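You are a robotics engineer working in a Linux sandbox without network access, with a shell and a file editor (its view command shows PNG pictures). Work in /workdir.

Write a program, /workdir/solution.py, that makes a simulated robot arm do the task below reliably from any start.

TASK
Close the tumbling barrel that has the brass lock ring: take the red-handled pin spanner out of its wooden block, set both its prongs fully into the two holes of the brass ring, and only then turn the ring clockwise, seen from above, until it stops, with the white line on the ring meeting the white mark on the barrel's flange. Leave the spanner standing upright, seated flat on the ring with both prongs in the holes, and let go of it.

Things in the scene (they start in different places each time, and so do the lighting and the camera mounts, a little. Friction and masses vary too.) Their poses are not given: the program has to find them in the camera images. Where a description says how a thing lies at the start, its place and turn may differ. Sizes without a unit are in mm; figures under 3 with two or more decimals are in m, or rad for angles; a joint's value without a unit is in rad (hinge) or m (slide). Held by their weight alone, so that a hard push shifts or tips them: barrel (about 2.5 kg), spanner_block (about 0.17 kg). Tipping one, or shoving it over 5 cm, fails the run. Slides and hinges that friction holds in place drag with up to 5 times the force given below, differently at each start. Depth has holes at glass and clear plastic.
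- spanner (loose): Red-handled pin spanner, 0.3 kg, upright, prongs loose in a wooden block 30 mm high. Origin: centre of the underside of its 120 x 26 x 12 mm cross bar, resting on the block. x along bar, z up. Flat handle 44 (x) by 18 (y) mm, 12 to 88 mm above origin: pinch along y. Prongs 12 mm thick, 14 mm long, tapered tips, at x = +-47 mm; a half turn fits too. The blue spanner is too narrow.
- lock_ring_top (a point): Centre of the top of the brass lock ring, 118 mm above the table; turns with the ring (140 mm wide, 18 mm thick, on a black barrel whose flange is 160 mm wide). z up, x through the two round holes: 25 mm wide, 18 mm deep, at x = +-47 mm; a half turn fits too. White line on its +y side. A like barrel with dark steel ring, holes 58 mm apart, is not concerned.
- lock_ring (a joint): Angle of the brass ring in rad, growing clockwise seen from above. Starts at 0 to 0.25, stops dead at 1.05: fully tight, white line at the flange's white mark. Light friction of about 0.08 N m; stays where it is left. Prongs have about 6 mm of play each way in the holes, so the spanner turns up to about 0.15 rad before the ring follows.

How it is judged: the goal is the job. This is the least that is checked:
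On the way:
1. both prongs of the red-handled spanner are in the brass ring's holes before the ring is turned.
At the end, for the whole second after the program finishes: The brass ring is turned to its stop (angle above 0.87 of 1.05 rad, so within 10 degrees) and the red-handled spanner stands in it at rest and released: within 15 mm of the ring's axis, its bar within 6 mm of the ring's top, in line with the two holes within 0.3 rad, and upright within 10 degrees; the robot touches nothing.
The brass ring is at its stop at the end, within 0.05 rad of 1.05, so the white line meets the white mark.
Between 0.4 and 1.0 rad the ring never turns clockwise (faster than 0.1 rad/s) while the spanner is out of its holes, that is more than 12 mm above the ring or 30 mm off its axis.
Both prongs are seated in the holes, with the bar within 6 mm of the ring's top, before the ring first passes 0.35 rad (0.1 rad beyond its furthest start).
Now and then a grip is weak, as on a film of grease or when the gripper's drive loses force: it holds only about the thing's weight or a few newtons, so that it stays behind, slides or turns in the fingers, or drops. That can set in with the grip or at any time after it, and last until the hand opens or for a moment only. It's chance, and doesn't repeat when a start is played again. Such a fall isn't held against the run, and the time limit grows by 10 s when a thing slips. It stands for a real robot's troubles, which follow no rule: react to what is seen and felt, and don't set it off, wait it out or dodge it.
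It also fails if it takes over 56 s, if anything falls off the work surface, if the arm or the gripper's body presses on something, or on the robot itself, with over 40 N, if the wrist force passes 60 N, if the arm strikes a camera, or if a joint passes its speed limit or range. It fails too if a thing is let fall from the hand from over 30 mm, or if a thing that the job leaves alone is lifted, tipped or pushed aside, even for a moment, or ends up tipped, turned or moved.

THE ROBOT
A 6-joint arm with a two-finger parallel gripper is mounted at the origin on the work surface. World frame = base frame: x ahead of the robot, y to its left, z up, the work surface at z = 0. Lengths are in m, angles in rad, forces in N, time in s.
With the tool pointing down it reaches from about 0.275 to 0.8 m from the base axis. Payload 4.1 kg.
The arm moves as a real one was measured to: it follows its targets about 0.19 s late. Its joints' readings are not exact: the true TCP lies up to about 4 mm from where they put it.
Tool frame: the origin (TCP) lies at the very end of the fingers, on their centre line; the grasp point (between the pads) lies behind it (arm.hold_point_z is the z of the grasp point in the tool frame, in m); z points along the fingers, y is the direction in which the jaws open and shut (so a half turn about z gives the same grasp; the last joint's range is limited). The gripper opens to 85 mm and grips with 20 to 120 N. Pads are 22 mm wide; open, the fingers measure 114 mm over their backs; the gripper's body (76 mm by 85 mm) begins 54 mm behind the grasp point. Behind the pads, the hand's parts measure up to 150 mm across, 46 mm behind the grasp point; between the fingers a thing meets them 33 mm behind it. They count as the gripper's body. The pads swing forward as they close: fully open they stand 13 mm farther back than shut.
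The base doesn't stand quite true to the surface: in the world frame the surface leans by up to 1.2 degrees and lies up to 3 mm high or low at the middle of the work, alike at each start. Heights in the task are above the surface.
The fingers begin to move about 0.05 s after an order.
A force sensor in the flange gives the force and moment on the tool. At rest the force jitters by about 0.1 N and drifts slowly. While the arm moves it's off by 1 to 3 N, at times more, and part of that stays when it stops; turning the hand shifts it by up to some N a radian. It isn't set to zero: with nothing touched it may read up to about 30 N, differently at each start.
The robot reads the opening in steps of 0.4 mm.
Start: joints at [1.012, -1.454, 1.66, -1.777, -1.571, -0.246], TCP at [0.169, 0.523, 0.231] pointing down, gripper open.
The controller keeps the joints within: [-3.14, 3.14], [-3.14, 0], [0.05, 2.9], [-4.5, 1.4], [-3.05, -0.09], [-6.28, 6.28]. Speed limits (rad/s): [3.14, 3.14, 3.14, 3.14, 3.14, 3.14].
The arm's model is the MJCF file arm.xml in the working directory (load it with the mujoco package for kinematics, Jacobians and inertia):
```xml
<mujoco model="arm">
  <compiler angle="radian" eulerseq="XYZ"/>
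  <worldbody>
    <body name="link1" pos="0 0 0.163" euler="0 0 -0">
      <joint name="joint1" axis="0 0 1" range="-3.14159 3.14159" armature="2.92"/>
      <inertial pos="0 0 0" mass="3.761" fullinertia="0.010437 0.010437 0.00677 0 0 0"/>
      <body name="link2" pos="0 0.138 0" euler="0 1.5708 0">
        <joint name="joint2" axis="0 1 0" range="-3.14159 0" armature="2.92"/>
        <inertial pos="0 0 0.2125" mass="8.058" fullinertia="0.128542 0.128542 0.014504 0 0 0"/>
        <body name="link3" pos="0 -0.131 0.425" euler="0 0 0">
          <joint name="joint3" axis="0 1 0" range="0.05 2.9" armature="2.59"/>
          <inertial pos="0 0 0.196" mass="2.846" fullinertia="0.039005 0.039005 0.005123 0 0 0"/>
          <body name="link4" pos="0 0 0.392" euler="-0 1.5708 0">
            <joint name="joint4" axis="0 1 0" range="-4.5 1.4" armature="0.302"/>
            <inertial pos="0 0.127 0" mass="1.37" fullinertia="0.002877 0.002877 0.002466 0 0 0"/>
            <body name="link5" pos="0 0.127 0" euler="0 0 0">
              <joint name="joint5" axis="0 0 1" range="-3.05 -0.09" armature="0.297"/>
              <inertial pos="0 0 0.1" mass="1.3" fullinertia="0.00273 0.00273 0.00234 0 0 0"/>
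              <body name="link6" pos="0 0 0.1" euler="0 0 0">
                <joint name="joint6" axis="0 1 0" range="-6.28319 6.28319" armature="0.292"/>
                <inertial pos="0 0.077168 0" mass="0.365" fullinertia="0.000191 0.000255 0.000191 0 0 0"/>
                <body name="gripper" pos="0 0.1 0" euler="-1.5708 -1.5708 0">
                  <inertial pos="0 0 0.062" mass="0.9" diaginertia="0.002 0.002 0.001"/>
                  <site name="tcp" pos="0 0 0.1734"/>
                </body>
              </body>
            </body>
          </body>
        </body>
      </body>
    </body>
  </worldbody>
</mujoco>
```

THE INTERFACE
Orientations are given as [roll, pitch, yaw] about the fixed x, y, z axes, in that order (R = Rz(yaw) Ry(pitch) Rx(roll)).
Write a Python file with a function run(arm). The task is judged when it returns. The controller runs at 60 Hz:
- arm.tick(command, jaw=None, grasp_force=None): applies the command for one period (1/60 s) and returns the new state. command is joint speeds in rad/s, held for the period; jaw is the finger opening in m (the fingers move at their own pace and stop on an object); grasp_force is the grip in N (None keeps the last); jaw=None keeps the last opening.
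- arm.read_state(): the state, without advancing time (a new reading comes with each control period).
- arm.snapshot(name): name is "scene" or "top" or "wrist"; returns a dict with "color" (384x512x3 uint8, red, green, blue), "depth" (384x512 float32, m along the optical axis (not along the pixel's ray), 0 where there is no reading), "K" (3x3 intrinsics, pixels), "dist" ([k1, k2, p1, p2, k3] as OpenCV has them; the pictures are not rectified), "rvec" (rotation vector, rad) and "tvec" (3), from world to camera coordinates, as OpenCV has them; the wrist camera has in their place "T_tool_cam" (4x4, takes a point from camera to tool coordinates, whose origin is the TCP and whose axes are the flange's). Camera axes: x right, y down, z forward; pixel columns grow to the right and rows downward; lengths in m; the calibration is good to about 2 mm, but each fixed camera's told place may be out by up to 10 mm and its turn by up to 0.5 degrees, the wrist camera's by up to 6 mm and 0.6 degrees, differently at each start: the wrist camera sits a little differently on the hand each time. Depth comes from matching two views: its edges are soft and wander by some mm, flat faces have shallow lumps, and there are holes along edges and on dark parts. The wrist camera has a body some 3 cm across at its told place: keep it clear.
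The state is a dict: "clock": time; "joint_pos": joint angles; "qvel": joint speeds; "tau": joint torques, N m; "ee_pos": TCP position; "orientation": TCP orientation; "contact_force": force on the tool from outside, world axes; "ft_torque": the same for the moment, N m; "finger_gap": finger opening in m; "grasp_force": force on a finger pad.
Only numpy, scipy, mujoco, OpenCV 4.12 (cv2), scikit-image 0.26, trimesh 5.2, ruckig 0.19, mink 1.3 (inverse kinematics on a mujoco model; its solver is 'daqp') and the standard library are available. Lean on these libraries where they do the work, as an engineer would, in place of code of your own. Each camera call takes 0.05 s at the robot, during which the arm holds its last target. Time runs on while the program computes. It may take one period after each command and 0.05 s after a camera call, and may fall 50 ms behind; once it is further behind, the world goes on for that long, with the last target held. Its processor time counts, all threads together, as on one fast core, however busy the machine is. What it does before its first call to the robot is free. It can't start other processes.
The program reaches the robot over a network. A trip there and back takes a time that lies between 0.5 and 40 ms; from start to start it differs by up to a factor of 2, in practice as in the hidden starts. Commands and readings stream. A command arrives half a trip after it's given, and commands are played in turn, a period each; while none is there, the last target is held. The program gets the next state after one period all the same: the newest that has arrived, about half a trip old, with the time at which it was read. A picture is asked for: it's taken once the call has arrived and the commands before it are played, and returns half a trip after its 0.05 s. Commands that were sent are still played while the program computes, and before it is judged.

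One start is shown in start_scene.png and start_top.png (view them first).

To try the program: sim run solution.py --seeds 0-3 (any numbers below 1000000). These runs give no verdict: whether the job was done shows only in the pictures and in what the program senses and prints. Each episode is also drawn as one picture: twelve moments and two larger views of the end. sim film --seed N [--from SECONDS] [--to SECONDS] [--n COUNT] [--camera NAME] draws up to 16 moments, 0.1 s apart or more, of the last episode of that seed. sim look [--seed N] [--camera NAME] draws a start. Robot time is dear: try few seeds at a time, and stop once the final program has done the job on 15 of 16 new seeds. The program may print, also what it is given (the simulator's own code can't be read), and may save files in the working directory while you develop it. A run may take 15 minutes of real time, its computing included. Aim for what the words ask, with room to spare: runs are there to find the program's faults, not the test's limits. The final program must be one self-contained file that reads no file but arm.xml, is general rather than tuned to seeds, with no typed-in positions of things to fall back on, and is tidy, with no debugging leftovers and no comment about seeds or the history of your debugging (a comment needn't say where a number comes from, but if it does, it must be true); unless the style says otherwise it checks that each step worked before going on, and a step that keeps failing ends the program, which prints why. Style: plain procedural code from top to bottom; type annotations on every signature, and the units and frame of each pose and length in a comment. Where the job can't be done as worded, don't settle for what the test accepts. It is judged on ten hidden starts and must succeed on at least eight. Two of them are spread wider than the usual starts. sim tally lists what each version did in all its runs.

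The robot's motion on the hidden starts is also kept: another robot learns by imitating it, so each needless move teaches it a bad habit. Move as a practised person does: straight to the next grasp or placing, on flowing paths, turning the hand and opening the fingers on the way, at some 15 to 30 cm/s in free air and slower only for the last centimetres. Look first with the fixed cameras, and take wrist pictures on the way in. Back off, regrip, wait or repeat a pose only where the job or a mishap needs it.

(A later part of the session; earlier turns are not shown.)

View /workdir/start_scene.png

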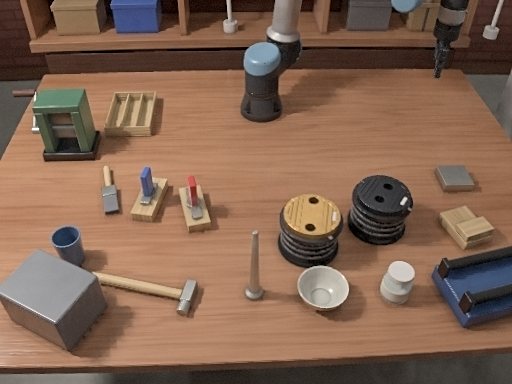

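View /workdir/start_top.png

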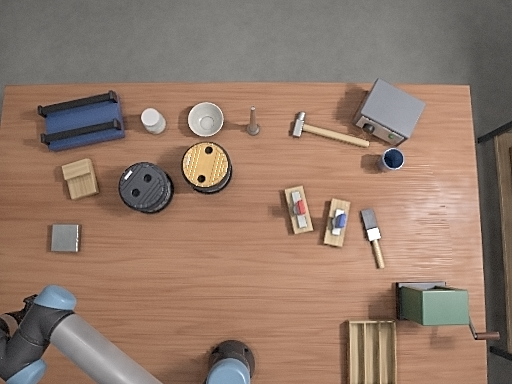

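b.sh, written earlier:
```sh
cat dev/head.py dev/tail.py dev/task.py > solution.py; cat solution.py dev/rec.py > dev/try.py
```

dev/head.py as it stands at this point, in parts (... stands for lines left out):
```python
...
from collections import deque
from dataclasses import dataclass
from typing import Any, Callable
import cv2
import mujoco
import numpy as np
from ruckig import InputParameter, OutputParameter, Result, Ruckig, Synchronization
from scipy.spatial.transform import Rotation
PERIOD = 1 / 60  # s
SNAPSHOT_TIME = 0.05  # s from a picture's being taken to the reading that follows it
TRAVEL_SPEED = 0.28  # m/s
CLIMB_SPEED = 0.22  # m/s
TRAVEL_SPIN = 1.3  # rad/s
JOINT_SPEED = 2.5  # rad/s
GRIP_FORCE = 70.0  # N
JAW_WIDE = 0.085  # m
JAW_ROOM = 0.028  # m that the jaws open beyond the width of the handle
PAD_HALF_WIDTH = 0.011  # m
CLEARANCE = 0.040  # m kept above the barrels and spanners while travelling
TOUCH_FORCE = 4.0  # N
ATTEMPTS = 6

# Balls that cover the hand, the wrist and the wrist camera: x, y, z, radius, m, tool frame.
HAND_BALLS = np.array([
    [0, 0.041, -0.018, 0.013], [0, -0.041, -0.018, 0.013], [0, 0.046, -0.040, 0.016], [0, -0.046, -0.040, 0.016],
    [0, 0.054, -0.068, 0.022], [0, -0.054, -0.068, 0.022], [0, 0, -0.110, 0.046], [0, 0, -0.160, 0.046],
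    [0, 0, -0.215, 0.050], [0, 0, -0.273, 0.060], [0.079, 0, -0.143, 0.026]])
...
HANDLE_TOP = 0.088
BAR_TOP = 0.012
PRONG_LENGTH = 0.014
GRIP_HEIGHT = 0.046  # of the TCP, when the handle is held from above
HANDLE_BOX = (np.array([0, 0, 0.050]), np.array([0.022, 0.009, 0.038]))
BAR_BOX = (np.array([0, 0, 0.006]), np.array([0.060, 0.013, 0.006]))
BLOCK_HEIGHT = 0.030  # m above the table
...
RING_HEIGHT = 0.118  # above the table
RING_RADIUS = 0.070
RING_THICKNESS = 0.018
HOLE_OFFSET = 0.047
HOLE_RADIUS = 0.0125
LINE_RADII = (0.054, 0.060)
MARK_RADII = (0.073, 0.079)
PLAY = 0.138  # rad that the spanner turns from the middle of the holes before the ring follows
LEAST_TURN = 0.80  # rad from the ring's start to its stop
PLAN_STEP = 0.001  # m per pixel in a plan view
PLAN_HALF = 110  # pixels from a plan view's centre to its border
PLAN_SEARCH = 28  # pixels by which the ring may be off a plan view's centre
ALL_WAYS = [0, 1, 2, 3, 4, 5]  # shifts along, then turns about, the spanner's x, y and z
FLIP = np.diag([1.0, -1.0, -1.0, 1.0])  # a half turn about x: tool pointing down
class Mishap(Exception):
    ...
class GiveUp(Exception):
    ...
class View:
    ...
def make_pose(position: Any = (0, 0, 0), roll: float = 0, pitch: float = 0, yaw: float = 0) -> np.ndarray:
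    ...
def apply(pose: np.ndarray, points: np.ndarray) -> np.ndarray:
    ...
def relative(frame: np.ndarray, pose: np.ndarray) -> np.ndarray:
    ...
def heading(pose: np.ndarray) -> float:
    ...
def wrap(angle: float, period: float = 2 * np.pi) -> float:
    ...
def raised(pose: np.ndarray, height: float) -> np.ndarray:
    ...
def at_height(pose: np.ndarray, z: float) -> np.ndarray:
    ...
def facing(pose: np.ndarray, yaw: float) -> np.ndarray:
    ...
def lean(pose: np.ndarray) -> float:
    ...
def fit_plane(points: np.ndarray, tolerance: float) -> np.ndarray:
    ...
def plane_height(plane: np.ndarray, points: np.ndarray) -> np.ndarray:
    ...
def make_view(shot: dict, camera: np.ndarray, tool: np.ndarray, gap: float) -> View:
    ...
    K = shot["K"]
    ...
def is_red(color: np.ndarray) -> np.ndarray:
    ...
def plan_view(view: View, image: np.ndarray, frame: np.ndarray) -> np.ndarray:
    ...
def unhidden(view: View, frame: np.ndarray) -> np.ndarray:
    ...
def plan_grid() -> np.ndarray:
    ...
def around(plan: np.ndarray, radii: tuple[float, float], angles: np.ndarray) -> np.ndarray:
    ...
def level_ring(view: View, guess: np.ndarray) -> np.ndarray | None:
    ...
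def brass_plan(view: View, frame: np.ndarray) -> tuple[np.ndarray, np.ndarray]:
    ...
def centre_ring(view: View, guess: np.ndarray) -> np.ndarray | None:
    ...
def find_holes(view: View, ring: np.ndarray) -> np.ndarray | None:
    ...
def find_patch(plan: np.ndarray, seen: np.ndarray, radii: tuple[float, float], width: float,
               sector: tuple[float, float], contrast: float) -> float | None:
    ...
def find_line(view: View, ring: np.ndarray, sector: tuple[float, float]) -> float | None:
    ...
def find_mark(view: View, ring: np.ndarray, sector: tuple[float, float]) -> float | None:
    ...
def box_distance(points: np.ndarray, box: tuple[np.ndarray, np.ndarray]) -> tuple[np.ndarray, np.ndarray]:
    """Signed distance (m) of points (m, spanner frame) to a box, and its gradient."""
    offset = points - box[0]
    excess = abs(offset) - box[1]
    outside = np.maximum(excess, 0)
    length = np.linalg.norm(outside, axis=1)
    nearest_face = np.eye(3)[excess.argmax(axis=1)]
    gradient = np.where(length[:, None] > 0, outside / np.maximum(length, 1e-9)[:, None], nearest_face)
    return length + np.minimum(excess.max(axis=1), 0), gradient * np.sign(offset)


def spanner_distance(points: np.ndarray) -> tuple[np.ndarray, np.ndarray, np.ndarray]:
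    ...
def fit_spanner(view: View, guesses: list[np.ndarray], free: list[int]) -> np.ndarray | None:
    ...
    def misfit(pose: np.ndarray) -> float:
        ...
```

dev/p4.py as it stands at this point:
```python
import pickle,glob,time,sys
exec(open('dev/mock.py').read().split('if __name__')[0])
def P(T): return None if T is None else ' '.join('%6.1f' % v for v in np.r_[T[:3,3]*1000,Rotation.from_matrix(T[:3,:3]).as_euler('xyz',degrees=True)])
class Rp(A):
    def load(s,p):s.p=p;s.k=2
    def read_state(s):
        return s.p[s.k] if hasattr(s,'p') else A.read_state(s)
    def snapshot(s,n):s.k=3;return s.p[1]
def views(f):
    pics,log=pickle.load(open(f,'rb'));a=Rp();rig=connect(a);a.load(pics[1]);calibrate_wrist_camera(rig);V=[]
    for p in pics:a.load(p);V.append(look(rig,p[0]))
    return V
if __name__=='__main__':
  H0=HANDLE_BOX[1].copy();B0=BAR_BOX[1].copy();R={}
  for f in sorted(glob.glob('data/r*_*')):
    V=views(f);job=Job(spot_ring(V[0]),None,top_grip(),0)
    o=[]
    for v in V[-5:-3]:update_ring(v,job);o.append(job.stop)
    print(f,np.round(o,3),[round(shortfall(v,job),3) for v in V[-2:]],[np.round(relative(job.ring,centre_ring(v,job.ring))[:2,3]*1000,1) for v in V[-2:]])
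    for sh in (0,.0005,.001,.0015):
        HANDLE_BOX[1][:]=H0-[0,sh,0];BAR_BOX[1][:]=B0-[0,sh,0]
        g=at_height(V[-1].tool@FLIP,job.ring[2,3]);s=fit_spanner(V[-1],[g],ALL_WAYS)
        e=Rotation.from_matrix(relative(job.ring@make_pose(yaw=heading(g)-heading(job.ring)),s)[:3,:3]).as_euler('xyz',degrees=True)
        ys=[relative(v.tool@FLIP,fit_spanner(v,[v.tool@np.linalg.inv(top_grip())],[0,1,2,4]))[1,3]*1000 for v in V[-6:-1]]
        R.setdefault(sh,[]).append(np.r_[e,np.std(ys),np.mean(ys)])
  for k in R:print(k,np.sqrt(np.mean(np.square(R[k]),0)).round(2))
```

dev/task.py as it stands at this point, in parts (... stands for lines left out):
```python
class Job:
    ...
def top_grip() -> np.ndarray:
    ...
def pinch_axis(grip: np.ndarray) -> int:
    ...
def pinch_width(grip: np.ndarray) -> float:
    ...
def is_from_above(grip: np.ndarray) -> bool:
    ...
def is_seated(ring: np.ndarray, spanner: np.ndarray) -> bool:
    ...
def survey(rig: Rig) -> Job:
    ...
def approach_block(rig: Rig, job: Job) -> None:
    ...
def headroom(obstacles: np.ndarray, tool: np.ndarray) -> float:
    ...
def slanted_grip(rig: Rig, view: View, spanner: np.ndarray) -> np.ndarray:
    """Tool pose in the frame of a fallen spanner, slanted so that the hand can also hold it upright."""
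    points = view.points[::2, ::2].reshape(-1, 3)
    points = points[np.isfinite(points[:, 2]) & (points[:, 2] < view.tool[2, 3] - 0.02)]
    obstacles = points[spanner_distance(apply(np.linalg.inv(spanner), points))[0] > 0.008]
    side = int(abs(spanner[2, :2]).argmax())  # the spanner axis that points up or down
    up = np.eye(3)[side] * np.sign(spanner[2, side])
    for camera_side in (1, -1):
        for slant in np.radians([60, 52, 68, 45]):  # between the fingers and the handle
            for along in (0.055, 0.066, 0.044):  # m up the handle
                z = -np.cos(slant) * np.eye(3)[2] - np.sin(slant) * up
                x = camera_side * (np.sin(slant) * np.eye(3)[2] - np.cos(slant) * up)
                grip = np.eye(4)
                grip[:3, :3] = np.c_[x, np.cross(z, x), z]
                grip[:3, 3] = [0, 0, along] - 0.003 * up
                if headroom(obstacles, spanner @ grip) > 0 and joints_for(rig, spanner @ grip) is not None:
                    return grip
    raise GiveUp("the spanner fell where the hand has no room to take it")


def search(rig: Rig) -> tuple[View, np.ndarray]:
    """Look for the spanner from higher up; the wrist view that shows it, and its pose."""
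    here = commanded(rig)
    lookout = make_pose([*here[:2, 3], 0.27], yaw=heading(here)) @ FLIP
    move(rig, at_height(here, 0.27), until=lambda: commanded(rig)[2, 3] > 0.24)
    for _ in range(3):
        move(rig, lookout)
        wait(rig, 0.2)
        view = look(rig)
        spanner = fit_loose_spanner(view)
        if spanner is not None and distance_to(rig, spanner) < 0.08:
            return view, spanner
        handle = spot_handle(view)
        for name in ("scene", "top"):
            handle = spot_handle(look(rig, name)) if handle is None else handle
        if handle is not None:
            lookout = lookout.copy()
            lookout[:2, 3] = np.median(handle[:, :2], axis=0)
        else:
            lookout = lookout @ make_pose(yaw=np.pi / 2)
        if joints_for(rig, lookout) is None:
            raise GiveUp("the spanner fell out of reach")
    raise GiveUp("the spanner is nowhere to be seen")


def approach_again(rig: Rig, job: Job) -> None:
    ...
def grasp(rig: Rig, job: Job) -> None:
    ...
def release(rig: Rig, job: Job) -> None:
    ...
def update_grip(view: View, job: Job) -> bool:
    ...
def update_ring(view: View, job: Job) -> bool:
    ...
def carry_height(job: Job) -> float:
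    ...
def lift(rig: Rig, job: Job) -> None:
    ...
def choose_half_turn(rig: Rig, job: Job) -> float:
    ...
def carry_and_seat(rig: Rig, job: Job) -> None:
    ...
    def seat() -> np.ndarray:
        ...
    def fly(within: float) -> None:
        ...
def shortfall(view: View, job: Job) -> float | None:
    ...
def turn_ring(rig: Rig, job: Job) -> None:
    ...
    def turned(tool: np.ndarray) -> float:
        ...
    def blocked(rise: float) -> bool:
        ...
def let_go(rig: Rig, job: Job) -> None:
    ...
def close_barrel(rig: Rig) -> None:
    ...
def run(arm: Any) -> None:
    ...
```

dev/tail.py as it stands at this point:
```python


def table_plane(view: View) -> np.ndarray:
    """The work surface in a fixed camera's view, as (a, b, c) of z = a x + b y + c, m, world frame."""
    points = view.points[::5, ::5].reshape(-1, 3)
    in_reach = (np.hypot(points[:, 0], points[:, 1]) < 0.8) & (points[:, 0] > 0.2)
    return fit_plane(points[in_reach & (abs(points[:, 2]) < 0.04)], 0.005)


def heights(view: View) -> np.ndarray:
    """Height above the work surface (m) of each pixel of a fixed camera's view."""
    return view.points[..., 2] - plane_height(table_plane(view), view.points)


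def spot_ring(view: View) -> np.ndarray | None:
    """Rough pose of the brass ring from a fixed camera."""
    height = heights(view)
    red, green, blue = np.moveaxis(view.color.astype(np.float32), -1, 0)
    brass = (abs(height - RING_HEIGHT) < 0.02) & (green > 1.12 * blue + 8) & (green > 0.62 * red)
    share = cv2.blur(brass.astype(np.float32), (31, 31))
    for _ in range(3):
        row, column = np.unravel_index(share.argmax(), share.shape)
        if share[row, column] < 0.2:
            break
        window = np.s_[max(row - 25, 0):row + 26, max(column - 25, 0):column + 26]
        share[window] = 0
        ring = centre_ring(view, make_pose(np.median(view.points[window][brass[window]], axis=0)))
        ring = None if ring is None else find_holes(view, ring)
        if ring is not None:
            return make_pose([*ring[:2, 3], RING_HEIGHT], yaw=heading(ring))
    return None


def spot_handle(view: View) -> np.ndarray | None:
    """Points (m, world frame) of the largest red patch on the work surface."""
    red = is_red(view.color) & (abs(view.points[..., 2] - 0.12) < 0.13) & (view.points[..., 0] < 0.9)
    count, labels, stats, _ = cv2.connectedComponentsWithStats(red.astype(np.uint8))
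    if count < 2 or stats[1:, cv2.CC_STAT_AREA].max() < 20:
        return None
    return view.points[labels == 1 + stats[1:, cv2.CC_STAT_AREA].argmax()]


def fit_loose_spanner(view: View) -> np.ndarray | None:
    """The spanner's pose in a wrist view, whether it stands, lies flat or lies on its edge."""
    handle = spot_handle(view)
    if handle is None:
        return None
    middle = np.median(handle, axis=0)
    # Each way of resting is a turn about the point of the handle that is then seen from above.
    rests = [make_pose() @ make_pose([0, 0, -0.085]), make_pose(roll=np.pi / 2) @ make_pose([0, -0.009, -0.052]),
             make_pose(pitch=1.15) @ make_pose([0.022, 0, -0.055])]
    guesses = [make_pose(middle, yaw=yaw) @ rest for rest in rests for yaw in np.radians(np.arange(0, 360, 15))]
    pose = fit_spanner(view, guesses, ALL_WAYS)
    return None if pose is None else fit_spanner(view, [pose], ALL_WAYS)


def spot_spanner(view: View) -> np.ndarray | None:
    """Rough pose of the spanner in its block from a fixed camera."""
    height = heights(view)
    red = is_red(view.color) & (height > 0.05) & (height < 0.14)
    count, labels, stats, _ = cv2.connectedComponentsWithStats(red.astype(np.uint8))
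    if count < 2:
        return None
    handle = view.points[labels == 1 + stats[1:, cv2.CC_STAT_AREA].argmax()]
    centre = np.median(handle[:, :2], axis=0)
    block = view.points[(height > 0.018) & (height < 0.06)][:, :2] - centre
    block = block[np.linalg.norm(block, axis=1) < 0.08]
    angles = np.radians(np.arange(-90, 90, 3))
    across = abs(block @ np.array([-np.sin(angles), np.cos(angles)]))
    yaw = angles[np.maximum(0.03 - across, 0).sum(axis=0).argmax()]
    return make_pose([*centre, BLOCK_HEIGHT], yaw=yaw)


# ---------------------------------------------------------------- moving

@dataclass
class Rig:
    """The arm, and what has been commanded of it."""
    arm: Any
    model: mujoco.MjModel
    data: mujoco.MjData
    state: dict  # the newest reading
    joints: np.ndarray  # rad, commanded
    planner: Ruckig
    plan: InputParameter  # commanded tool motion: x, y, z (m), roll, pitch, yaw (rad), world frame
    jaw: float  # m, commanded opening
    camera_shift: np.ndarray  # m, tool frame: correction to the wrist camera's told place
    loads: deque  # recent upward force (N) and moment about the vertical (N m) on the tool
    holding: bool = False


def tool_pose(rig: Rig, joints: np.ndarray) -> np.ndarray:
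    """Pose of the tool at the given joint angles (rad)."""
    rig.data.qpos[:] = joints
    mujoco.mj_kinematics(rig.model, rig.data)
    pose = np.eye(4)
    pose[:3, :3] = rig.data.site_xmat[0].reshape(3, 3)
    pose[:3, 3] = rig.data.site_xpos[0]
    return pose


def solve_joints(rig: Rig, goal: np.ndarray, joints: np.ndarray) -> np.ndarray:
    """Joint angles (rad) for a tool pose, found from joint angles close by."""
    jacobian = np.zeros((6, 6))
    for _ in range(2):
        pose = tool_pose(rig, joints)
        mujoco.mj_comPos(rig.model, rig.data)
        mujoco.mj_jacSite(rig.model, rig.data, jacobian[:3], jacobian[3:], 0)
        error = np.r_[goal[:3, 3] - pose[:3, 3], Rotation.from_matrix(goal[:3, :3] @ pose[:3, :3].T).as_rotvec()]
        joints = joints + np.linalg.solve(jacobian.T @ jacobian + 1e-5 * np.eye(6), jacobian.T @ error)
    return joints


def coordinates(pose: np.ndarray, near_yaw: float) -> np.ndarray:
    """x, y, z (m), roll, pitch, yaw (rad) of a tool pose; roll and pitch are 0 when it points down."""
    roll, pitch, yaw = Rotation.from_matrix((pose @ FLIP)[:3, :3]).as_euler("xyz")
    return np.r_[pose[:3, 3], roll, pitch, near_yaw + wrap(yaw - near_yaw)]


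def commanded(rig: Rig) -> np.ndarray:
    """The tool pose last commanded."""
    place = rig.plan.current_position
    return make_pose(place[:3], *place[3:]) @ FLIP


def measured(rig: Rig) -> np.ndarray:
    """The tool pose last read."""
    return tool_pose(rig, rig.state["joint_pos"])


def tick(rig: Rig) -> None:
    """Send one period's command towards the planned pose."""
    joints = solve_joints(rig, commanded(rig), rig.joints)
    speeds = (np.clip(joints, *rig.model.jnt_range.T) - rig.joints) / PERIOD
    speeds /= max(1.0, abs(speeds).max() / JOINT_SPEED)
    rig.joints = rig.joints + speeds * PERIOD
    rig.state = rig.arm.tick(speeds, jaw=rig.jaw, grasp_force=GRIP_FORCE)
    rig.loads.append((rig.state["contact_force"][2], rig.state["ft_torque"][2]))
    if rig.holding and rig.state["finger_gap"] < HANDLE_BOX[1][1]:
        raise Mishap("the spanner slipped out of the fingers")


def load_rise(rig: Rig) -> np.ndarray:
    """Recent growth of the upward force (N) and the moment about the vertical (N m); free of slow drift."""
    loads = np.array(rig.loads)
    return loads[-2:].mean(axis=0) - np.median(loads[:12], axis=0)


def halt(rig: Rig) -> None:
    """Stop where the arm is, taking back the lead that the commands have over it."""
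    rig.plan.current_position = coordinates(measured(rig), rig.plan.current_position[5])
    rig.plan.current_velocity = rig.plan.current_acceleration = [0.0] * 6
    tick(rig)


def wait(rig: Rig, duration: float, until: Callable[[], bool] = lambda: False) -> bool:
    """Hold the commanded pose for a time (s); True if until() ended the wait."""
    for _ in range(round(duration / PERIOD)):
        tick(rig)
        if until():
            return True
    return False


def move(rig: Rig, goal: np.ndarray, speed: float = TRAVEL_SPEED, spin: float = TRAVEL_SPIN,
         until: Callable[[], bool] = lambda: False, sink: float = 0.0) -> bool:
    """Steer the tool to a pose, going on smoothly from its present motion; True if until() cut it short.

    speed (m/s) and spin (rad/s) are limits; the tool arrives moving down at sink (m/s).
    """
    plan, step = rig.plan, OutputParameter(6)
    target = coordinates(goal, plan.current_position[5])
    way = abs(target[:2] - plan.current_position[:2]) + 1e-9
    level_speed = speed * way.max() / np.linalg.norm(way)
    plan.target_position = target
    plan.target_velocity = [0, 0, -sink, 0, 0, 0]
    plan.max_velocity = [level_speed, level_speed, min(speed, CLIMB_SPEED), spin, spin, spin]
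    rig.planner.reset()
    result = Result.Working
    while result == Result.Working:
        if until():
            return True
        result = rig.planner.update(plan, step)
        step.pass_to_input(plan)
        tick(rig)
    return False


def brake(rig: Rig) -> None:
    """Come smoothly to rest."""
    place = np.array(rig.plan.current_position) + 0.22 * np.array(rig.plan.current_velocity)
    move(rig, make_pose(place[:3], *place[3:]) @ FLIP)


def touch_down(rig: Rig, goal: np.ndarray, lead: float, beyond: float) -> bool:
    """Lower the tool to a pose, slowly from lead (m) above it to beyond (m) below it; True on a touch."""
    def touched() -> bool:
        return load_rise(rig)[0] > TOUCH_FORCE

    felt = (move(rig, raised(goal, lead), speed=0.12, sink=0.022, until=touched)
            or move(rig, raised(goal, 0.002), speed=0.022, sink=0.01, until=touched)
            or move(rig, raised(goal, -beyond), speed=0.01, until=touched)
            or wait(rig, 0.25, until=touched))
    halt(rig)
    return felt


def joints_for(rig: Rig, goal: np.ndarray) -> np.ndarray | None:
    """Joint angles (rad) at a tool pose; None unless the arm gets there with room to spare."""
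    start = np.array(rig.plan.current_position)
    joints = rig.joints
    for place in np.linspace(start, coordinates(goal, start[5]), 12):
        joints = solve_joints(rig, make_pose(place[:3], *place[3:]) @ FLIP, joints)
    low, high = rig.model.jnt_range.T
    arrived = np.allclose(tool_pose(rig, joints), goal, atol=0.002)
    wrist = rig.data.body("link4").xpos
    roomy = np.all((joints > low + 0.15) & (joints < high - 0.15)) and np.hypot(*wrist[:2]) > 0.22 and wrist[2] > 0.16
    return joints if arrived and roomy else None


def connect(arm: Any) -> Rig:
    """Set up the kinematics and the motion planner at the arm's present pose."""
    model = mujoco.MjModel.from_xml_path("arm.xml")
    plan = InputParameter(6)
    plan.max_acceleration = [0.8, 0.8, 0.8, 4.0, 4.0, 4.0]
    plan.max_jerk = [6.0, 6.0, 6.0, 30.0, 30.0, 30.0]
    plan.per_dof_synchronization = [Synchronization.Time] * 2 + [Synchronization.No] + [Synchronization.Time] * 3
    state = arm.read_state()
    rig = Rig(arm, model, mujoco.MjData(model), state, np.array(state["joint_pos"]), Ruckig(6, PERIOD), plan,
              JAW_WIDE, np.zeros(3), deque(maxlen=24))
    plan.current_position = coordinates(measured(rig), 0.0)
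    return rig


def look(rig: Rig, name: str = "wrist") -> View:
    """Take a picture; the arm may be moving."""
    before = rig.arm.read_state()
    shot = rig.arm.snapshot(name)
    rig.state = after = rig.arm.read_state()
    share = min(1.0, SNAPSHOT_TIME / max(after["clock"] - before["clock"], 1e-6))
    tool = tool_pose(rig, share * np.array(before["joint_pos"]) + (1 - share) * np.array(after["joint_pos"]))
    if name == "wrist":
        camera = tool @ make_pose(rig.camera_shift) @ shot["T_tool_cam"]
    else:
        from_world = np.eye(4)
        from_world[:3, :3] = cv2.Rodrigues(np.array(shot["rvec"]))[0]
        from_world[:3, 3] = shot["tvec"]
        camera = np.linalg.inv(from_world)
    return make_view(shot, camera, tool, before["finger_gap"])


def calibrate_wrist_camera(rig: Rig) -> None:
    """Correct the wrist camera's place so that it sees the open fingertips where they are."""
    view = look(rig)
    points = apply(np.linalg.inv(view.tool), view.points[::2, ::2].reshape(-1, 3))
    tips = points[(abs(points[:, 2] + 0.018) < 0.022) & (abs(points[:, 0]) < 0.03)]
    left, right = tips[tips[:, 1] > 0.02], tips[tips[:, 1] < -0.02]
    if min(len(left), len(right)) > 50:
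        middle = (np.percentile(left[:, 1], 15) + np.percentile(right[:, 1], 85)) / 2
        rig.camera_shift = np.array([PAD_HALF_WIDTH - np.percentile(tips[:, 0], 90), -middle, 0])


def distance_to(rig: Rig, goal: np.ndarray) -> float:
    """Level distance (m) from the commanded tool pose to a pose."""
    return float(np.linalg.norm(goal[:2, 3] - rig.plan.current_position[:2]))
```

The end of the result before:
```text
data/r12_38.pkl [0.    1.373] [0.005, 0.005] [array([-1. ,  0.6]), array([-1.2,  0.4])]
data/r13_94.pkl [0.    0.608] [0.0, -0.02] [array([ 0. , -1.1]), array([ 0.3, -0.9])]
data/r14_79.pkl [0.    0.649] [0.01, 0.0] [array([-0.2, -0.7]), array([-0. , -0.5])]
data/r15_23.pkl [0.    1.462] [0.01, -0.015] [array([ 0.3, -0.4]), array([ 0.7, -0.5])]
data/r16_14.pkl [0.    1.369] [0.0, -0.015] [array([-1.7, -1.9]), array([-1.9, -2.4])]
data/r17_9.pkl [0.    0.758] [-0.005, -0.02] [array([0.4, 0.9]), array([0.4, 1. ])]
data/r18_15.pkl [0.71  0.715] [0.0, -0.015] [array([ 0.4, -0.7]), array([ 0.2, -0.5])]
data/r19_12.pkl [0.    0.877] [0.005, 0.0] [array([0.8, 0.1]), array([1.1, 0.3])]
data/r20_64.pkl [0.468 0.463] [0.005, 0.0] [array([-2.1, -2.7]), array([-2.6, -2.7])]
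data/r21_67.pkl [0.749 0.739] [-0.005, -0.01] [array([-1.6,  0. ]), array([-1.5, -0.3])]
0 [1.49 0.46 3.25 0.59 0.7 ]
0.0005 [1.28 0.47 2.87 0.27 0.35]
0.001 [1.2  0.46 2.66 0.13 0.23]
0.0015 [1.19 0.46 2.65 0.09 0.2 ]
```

```bash
cd /workdir; python - <<'E'
def sub(f,a,b):
    s=open(f).read(); assert a in s,a; open(f,'w').write(s.replace(a,b))
sub('dev/head.py','''    excess = abs(offset) - box[1]
''','''    excess = abs(offset) - box[1] + [0, 0.001, 0]  # a slightly thin box is centred firmly between its edges
''')
E
sh dev/b.sh
cat > dev/inj_drop.py <<'E'
import random
def inject(s, jaw, force):
    st = s.log[-1][0]; m = s.mem
    if 'y0' not in m and st['grasp_force'] > 40:
        m['y0'] = st['ee_pos'][1]; m['d'] = .05 + (abs(st['ee_pos'][0]) * 1e4 % 1) * .12
    if 'y0' in m and 't' not in m and st['ee_pos'][1] - m['y0'] > m['d']:
        m['t'] = st['clock']; print('inject', st['clock'], st['ee_pos'])
    if 't' in m and st['clock'] < m['t'] + .15: return 0.022, force
    return jaw, force
E
cat dev/try.py dev/inj_drop.py > dev/try_drop.py; sim run dev/try_drop.py --seeds 2,4
```

```text
seed 2: ran (10.83 s, 0.28 s of it while the program computed)
  peaks (forces smoothed over 0.04 s; joint_speed as a share of its limit): {'wrist_N': 10.39, 'joint_speed': 0.24}
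  printed:
    inject 6.025 [ 0.54028312 -0.1801843   0.2190835 ]
    At 6.4 s the spanner slipped out of the fingers.
      loose 715.6 6.8 25.6 96.9 -4.9 -56.5
      loose 714.2 6.7 24.3 96.8 -5.1 -57.2
    Stopped: the spanner fell where the hand has no room to take it.
    data/r23_31.pkl
seed 4: ran (11.07 s, 0.27 s of it while the program computed)
  peaks (forces smoothed over 0.04 s; joint_speed as a share of its limit): {'wrist_N': 6.89, 'joint_speed': 0.24}
  printed:
    inject 6.4 [ 0.5754566  -0.21833094  0.2187029 ]
    At 6.7 s the spanner slipped out of the fingers.
      loose 564.1 -142.0 20.6 66.8 -6.4 -156.9
      loose 562.7 -142.6 20.9 66.6 -6.1 -156.4
    Stopped: the spanner fell where the hand has no room to take it.
    data/r22_32.pkl
seed 2 drawn, picture: /workdir/pics/film_30_2.png
seed 4 drawn, picture: /workdir/pics/film_30_4.png
2 run
```

```bash
cd /workdir; python - <<'E'
import pickle,cv2,numpy as np
R=[]
for f in('r23_31','r22_32'):
    pics,log=pickle.load(open(f'data/{f}.pkl','rb'));R.append(np.hstack([p[1]['color'][...,::-1] for p in pics[-3:]]))
cv2.imwrite('m.png',np.vstack(R))
E
```

View /workdir/m.png

View /workdir/pics/film_30_2.png

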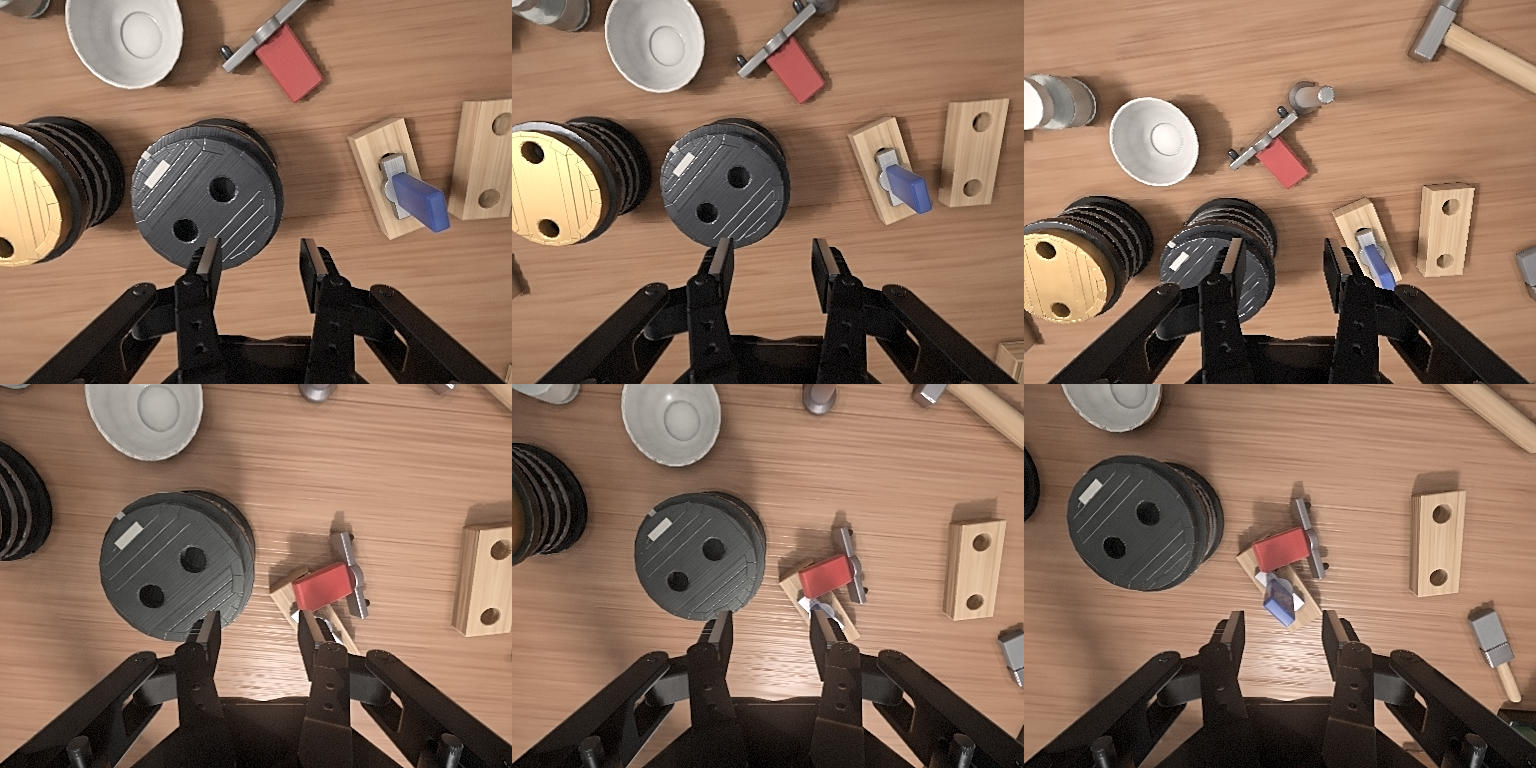

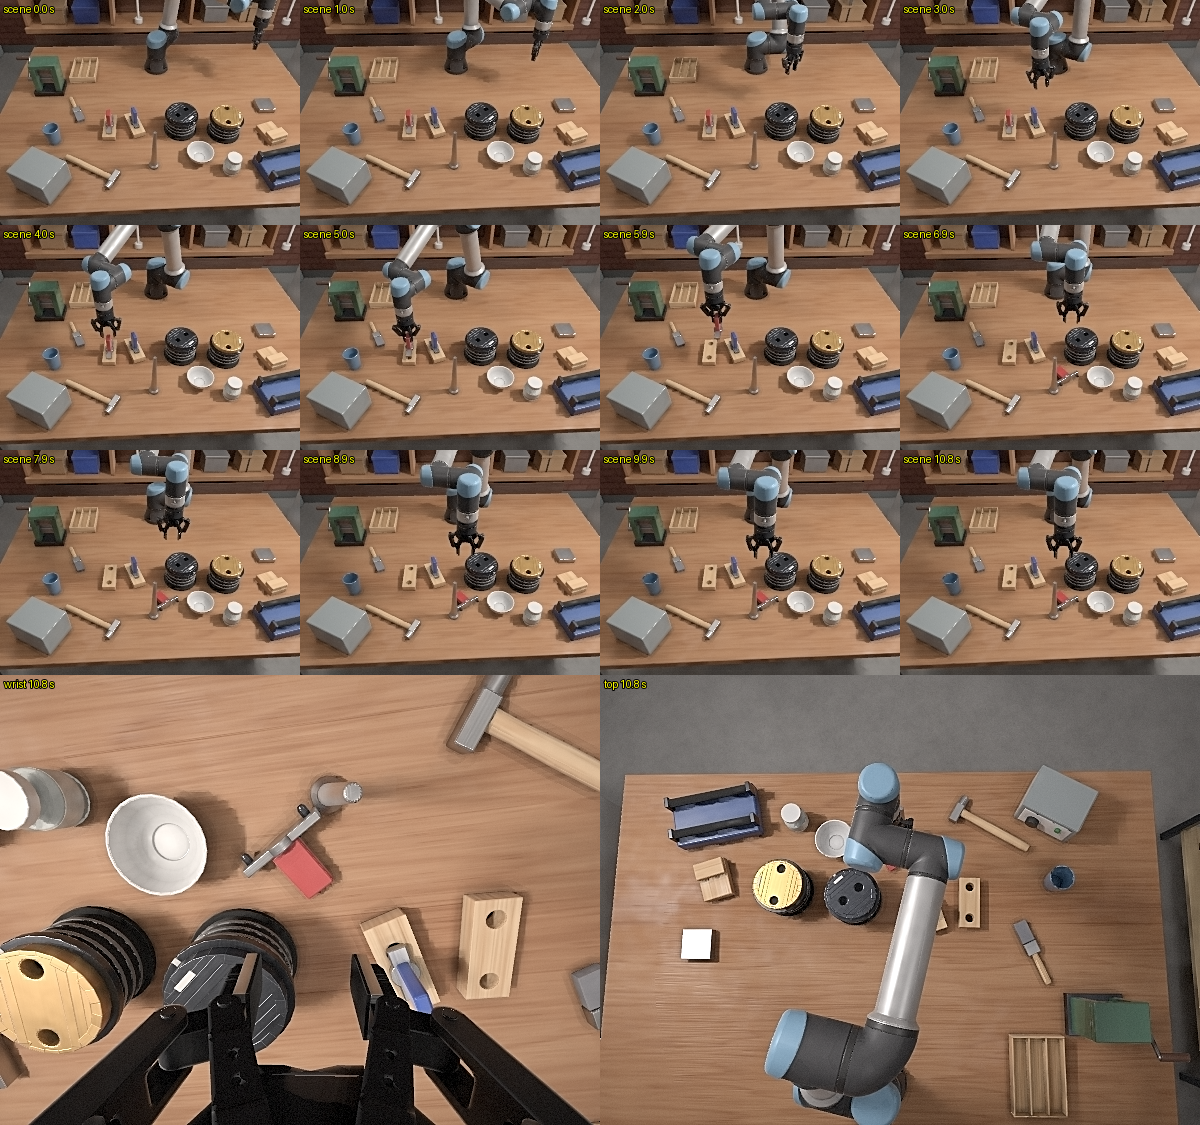

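```bash
cd /workdir; cat > dev/p5.py <<'E'
exec(open('dev/p4.py').read().split("if __name__=='__main__':\n  H0")[0])
for f in sys.argv[1:]:
    f=f'data/{f}.pkl';V=views(f);pics,log=pickle.load(open(f,'rb'));v=V[-1];sp=fit_loose_spanner(v)
    a=A();a.q=pics[-1][3]['joint_pos'];rig=connect(a)
    _h=headroom;_j=joints_for
    def headroom(o,t):
        global HAND_BALLS
        B=HAND_BALLS;r=[]
        for b in B:HAND_BALLS=b[None];r.append(_h(o,t))
        HAND_BALLS=B;j=_j(rig,t);print(P(t@FLIP),np.round(np.array(r)*1000),None if j is None else j.round(2));return -1
    try:slanted_grip(rig,v,sp)
    except GiveUp:pass
    headroom=_h
E
python dev/p5.py r23_31 r22_32
```

```text
 669.1  -23.4   14.9    6.3   36.6 -143.4 [ 11.  17.  26.  32.  41.  48. -85.  -5. -19.  27. -15.] [-0.44 -1.03  2.06 -3.04 -1.08  2.21]
 660.0  -29.4   13.6    6.3   36.6 -143.4 [ 10.  16.  24.  29.  39.  47. -80. -48. -21.  32. -63.] [-0.46 -1.04  2.08 -3.05 -1.07  2.19]
 678.2  -17.4   16.2    6.3   36.6 -143.4 [  13.   18.   27.   33.   41.   49. -159.  -40.  -13.   21.   -0.] [-0.42 -1.01  2.03 -3.04 -1.09  2.23]
 669.1  -23.4   14.9    7.1   44.6 -142.2 [   9.   15.   22.   28.   35.   42.  -88.  -68.  -30.   26. -109.] None
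 660.0  -29.4   13.6    7.1   44.6 -142.2 [  9.  14.  21.  26.  33.  40. -92. -75. -32.  33. -82.] None
 678.2  -17.4   16.2    7.1   44.6 -142.2 [ 11.  16.  23.  29.  36.  43. -94. -53. -39.  17. -33.] None
 669.1  -23.4   14.9    5.8   28.7 -144.4 [  12.   18.   29.   35.   45.   53. -149.  -27.   15.   40.   20.] [-0.38 -1.05  1.99 -2.88 -1.21  2.23]
 660.0  -29.4   13.6    5.8   28.7 -144.4 [ 11.  17.  27.  33.  45.  52. -77. -30.   3.  38.   4.] [-0.4  -1.07  2.01 -2.88 -1.21  2.21]
 678.2  -17.4   16.2    5.8   28.7 -144.4 [  14.   20.   30.   36.   47.   55. -161.  -21.   15.   44.   49.] [-0.37 -1.04  1.96 -2.87 -1.22  2.25]
 669.1  -23.4   14.9    8.1   51.5 -140.8 [   8.   14.   18.   24.   29.   36. -100.  -64.  -47.   16. -108.] None
 660.0  -29.4   13.6    8.1   51.5 -140.8 [   8.   12.   17.   23.   27.   34.  -98.  -77.  -30.   25. -106.] None
 678.2  -17.4   16.2    8.1   51.5 -140.8 [   9.   15.   20.   25.   30.   37.  -96.  -83.  -50.    9. -129.] None
 669.1  -23.4   14.9   -6.3  -36.6   36.6 [ 17.  11.  32.  26.  48.  41. -85.  -5. -19.  27. 153.] [-0.44 -1.03  2.06 -3.04 -1.08 -0.93]
 660.0  -29.4   13.6   -6.3  -36.6   36.6 [ 16.  10.  29.  24.  47.  39. -80. -48. -21.  32. 148.] [-0.46 -1.04  2.08 -3.05 -1.07 -0.95]
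 678.2  -17.4   16.2   -6.3  -36.6   36.6 [  18.   13.   33.   27.   49.   41. -159.  -40.  -13.   21.  156.] [-0.42 -1.01  2.03 -3.04 -1.09 -0.91]
 669.1  -23.4   14.9   -7.1  -44.6   37.8 [ 15.   9.  28.  22.  42.  35. -88. -68. -30.  26. 142.] None
 660.0  -29.4   13.6   -7.1  -44.6   37.8 [ 14.   9.  26.  21.  40.  33. -92. -75. -32.  33. 141.] None
 678.2  -17.4   16.2   -7.1  -44.6   37.8 [ 16.  11.  29.  23.  43.  36. -94. -53. -39.  17. 146.] None
 669.1  -23.4   14.9   -5.8  -28.7   35.6 [  18.   12.   35.   29.   53.   45. -149.  -27.   15.   40.  156.] [-0.38 -1.05  1.99 -2.88 -1.21 -0.91]
 660.0  -29.4   13.6   -5.8  -28.7   35.6 [ 17.  11.  33.  27.  52.  45. -77. -30.   3.  38. 155.] [-0.4  -1.07  2.01 -2.88 -1.21 -0.93]
 678.2  -17.4   16.2   -5.8  -28.7   35.6 [  20.   14.   36.   30.   55.   47. -161.  -21.   15.   44.  154.] [-0.37 -1.04  1.96 -2.87 -1.22 -0.9 ]
 669.1  -23.4   14.9   -8.1  -51.5   39.2 [  14.    8.   24.   18.   36.   29. -100.  -64.  -47.   16.  137.] None
 660.0  -29.4   13.6   -8.1  -51.5   39.2 [ 12.   8.  23.  17.  34.  27. -98. -77. -30.  25. 135.] None
 678.2  -17.4   16.2   -8.1  -51.5   39.2 [ 15.   9.  25.  20.  37.  30. -96. -83. -50.   9. 137.] None
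 543.9  -94.4   40.0    6.1    6.5  114.3 [  39.  -45.   57.  -44.   77.  -26. -134.  -83.  -31.   17.   39.] [-0.34 -1.22  1.92 -2.27 -1.73 -2.33]
 540.3  -85.0   44.3    6.1    6.5  114.3 [  43.  -62.   61.  -45.   82.  -24. -132.  -80.  -27.   22.   39.] [-0.32 -1.24  1.93 -2.26 -1.73 -2.31]
 547.5 -103.9   35.6    6.1    6.5  114.3 [  34.    9.   53.   20.   73.  -26. -132.  -83.  -33.   13.   49.] [-0.35 -1.21  1.92 -2.28 -1.73 -2.34]
 543.9  -94.4   40.0    6.3   14.5  115.1 [  39.  -60.   55.  -49.   76.  -30. -140.  -87.  -31.   24.   20.] [-0.29 -1.23  1.99 -2.41 -1.83 -2.29]
 540.3  -85.0   44.3    6.3   14.5  115.1 [  43.  -64.   60.  -47.   81.  -25. -134.  -79.  -20.   40.   22.] [-0.27 -1.25  2.   -2.4  -1.83 -2.28]
 547.5 -103.9   35.6    6.3   14.5  115.1 [  33.    6.   51.  -46.   71.  -32. -143.  -93.  -40.   12.   19.] [-0.3  -1.22  1.98 -2.43 -1.83 -2.31]
 543.9  -94.4   40.0    6.1   -1.4  113.4 [  39.   -5.   57.  -38.   78.  -22. -122.  -68.  -14.   30.   74.] [-0.39 -1.2   1.85 -2.13 -1.63 -2.37]
 540.3  -85.0   44.3    6.1   -1.4  113.4 [  43.  -61.   61.  -42.   82.  -21. -124.  -71.  -18.   31.   62.] [-0.37 -1.22  1.86 -2.13 -1.63 -2.35]
 547.5 -103.9   35.6    6.1   -1.4  113.4 [  34.   13.   53.   29.   74.  -14. -128.  -76.  -24.   25.  127.] [-0.4  -1.18  1.84 -2.14 -1.63 -2.38]
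 543.9  -94.4   40.0    6.5   21.4  116.0 [  38.  -64.   54.  -52.   74.  -32. -143.  -84.   76.  115.    3.] [-0.24 -1.23  2.04 -2.54 -1.93 -2.27]
 540.3  -85.0   44.3    6.5   21.4  116.0 [  43.  -65.   59.  -48.   78.  -24. -133.  -67.   78.  119.    7.] [-0.22 -1.24  2.05 -2.53 -1.93 -2.25]
 547.5 -103.9   35.6    6.5   21.4  116.0 [  33.    3.   50.  -52.   69.  -36. -149.  -94.  -32.  111.    1.] [-0.26 -1.21  2.03 -2.56 -1.93 -2.29]
 543.9  -94.4   40.0   -6.1   -6.5  -65.7 [ -45.   39.  -44.   57.  -26.   77. -134.  -83.  -31.   17.  154.] [-0.34 -1.22  1.92 -2.27 -1.73  0.81]
 540.3  -85.0   44.3   -6.1   -6.5  -65.7 [ -62.   43.  -45.   61.  -24.   82. -132.  -80.  -27.   22.  159.] [-0.32 -1.24  1.93 -2.26 -1.73  0.83]
 547.5 -103.9   35.6   -6.1   -6.5  -65.7 [   9.   34.   20.   53.  -26.   73. -132.  -83.  -33.   13.  153.] [-0.35 -1.21  1.92 -2.28 -1.73  0.8 ]
 543.9  -94.4   40.0   -6.3  -14.5  -64.9 [ -60.   39.  -49.   55.  -30.   76. -140.  -87.  -31.   24.  172.] [-0.29 -1.23  1.99 -2.41 -1.83  0.85]
 540.3  -85.0   44.3   -6.3  -14.5  -64.9 [ -64.   43.  -47.   60.  -25.   81. -134.  -79.  -20.   40.  172.] [-0.27 -1.25  2.   -2.4  -1.83  0.86]
 547.5 -103.9   35.6   -6.3  -14.5  -64.9 [   6.   33.  -46.   51.  -32.   71. -143.  -93.  -40.   12.  158.] [-0.3  -1.22  1.98 -2.43 -1.83  0.83]
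 543.9  -94.4   40.0   -6.1    1.4  -66.6 [  -5.   39.  -38.   57.  -22.   78. -122.  -68.  -14.   30.  151.] [-0.39 -1.2   1.85 -2.13 -1.63  0.78]
 540.3  -85.0   44.3   -6.1    1.4  -66.6 [ -61.   43.  -42.   61.  -21.   82. -124.  -71.  -18.   31.  152.] [-0.37 -1.22  1.86 -2.13 -1.63  0.79]
 547.5 -103.9   35.6   -6.1    1.4  -66.6 [  13.   34.   29.   53.  -14.   74. -128.  -76.  -24.   25.  146.] [-0.4  -1.18  1.84 -2.14 -1.63  0.76]
 543.9  -94.4   40.0   -6.5  -21.4  -64.0 [ -64.   38.  -52.   54.  -32.   74. -143.  -84.   76.  115.  165.] [-0.24 -1.23  2.04 -2.54 -1.93  0.87]
 540.3  -85.0   44.3   -6.5  -21.4  -64.0 [ -65.   43.  -48.   59.  -24.   78. -133.  -67.   78.  119.  166.] [-0.22 -1.24  2.05 -2.53 -1.93  0.89]
 547.5 -103.9   35.6   -6.5  -21.4  -64.0 [   3.   33.  -52.   50.  -36.   69. -149.  -94.  -32.  111.  168.] [-0.26 -1.21  2.03 -2.56 -1.93  0.85]
```

```bash
cd /workdir; python - <<'E'
def sub(f,a,b):
    s=open(f).read(); assert a in s,a; open(f,'w').write(s.replace(a,b))
sub('dev/task.py','''    points = view.points[::2, ::2].reshape(-1, 3)
    points = points[np.isfinite(points[:, 2]) & (points[:, 2] < view.tool[2, 3] - 0.02)]
    obstacles = points[spanner_distance(apply(np.linalg.inv(spanner), points))[0] > 0.008]
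''','''    points = solid_points(view)
    points = points[np.linalg.norm(points[:, :2] - spanner[:2, 3], axis=1) < 0.33]
    obstacles = points[spanner_distance(apply(np.linalg.inv(spanner), points))[0] > 0.008]
''')
sub('dev/tail.py','''def spot_spanner(''','''def solid_points(view: View) -> np.ndarray:
    """Points (m, world frame) of a wrist view from above, without the hand and the strays along edges."""
    z = np.nan_to_num(view.points[..., 2], nan=-1.0)
    hand = cv2.dilate((z > view.tool[2, 3] - 0.02).astype(np.uint8), np.ones((15, 15))) > 0
    smooth = cv2.morphologyEx(z, cv2.MORPH_GRADIENT, np.ones((3, 3))) < 0.012
    return view.points[::2, ::2][(smooth & ~hand & (z > -1))[::2, ::2]]


def spot_spanner(''')
sub('dev/task.py','''[60, 52, 68, 45]''','''[60, 52, 68, 45, 76]''')
s=open('dev/task.py').read()
a=s.index('    for _ in range(3):\n        move(rig, lookout)');b=s.index('        if joints_for(rig, lookout)')
s=s[:a]+'''    for _ in range(5):
        move(rig, lookout)
        wait(rig, 0.15)
        view = look(rig)
        spanner = fit_loose_spanner(view)
        if spanner is not None:
            # The camera looks along a fallen handle, into the room that the slanted hand will need.
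            yaw = heading(lookout) if lean(spanner) < 0.6 else np.arctan2(spanner[1, 2], spanner[0, 2])
            lookout = make_pose([*apply(spanner, np.array([0, 0, HANDLE_TOP]))[:2], LOOKOUT_HEIGHT], yaw=yaw) @ FLIP
            if distance_to(rig, lookout) < 0.06 and abs(wrap(yaw - heading(view.tool))) < 0.5:
                return view, spanner
        else:
            handle = spot_handle(view)
            for name in ("scene", "top"):
                handle = spot_handle(look(rig, name)) if handle is None else handle
            place = lookout[:2, 3] if handle is None else np.median(handle[:, :2], axis=0)
            turn = np.pi / 2 if np.linalg.norm(place - lookout[:2, 3]) < 0.05 else 0.0
            lookout = make_pose([*place, LOOKOUT_HEIGHT], yaw=heading(lookout) + turn) @ FLIP
'''+s[b:]
s=s.replace('*here[:2, 3], 0.27]','*here[:2, 3], LOOKOUT_HEIGHT]').replace('at_height(here, 0.27), until=lambda: commanded(rig)[2, 3] > 0.24)','at_height(here, LOOKOUT_HEIGHT), until=lambda: commanded(rig)[2, 3] > LOOKOUT_HEIGHT - 0.03)')
open('dev/task.py','w').write(s)
sub('dev/head.py','TOUCH_FORCE =','LOOKOUT_HEIGHT = 0.27  # m, world z of the TCP when looking for a dropped spanner\nTOUCH_FORCE =')
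E
sh dev/b.sh; python dev/p5.py r23_31 | head -6; cat dev/try.py dev/inj_drop.py > dev/try_drop.py; sim run dev/try_drop.py --seeds 2,6,7
```

```text
 669.1  -23.4   14.9    6.3   36.6 -143.4 [ 11.  17.  26.  32.  41.  48.  55.  78. 111.  68.  27.] [-0.44 -1.03  2.06 -3.04 -1.08  2.21]
 660.0  -29.4   13.6    6.3   36.6 -143.4 [10. 16. 24. 29. 40. 47. 52. 71. 53. 64. 15.] [-0.46 -1.04  2.08 -3.05 -1.07  2.19]
 678.2  -17.4   16.2    6.3   36.6 -143.4 [ 13.  18.  27.  33.  42.  50.  56.  89. 112.  74.  31.] [-0.42 -1.01  2.03 -3.04 -1.09  2.23]
 669.1  -23.4   14.9    7.1   44.6 -142.2 [ 9. 15. 22. 28. 35. 42. 43. 55. 16. 41. -1.] None
 660.0  -29.4   13.6    7.1   44.6 -142.2 [  9.  14.  21.  26.  33.  40.  29.  53.  10.  45. -72.] None
 678.2  -17.4   16.2    7.1   44.6 -142.2 [11. 16. 23. 29. 36. 43. 46. 60. 31. 40.  7.] None
seed 2: ran (19.11 s, 0.05 s of it while the program computed)
  peaks (forces smoothed over 0.04 s; joint_speed as a share of its limit): {'wrist_N': 10.39, 'joint_speed': 0.55}
  printed:
    inject 6.025 [ 0.54028312 -0.1801843   0.2190835 ]
    At 6.4 s the spanner slipped out of the fingers.
      loose 715.9 7.2 25.5 96.7 -5.1 -56.4
      loose 715.2 8.7 24.8 97.0 -4.4 -58.1
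      grip False moved 0.0 0.0 -3.0 55.0 0.0 -60.0 -90.0
      ring False False 573.6 298.8 118.0 0.0 0.0 -10.6
      grip False moved 0.0 -1.1 -4.9 53.4 1.9 -60.6 -91.6
      ring False False 573.6 298.8 118.0 0.0 0.0 -10.6
      grip False moved 0.0 -1.1 -4.9 53.4 1.9 -60.6 -91.6
      ring False False 573.6 298.8 118.0 0.0 0.0 -10.6
      grip False moved 0.0 -1.1 -4.9 53.4 1.9 -60.6 -91.6
      ring False False 573.6 298.8 118.0 0.0 0.0 -10.6
      grip False moved 0.0 -1.1 -4.9 53.4 1.9 -60.6 -91.6
      ring False False 573.6 298.8 118.0 0.0 0.0 -10.6
    Stopped: the prongs would not go into the holes.
    data/r25_76.pkl
seed 6: ran (21.22 s)
  peaks (forces smoothed over 0.04 s; joint_speed as a share of its limit): {'wrist_N': 8.96, 'joint_speed': 0.64}
  printed:
    inject 6.025 [ 0.54091171 -0.19643972  0.21855863]
    At 6.4 s the spanner slipped out of the fingers.
      loose None
      loose 763.1 -121.3 32.5 98.3 -0.9 -79.0
      loose 766.9 -121.5 33.2 98.4 -1.4 -78.6
      grip False moved 0.0 0.0 -3.0 55.0 0.0 -60.0 -90.0
      grip True moved 8.6 1.3 -2.0 46.6 -0.3 -56.1 -90.1
      ring False False 467.6 229.9 119.6 -0.9 -0.8 13.5
      ring False False 467.6 229.9 119.6 -0.9 -0.8 13.5
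      ring False False 467.6 229.9 119.6 -0.9 -0.8 13.5
      ring False False 467.6 229.9 119.6 -0.9 -0.8 13.5
    Stopped: the prongs would not go into the holes.
    data/r26_77.pkl
seed 7: ran (11.18 s, 0.23 s of it while the program computed)
  peaks (forces smoothed over 0.04 s; joint_speed as a share of its limit): {'wrist_N': 9.27, 'joint_speed': 0.42}
  printed:
    inject 6.15 [ 0.49767229 -0.02163379  0.21847192]
      grip False moved 0.0 0.7 0.0 46.5 0.0 0.5 -0.0
    At 6.5 s the spanner slipped out of the fingers.
      loose 501.9 63.1 22.8 91.5 -6.2 169.7
      loose 503.6 60.0 22.2 91.1 -6.2 168.8
    Stopped: the spanner fell where the hand has no room to take it.
    data/r24_79.pkl
seed 2 drawn, picture: /workdir/pics/film_33_2.png
seed 6 drawn, picture: /workdir/pics/film_33_6.png
seed 7 drawn, picture: /workdir/pics/film_33_7.png
3 run
```

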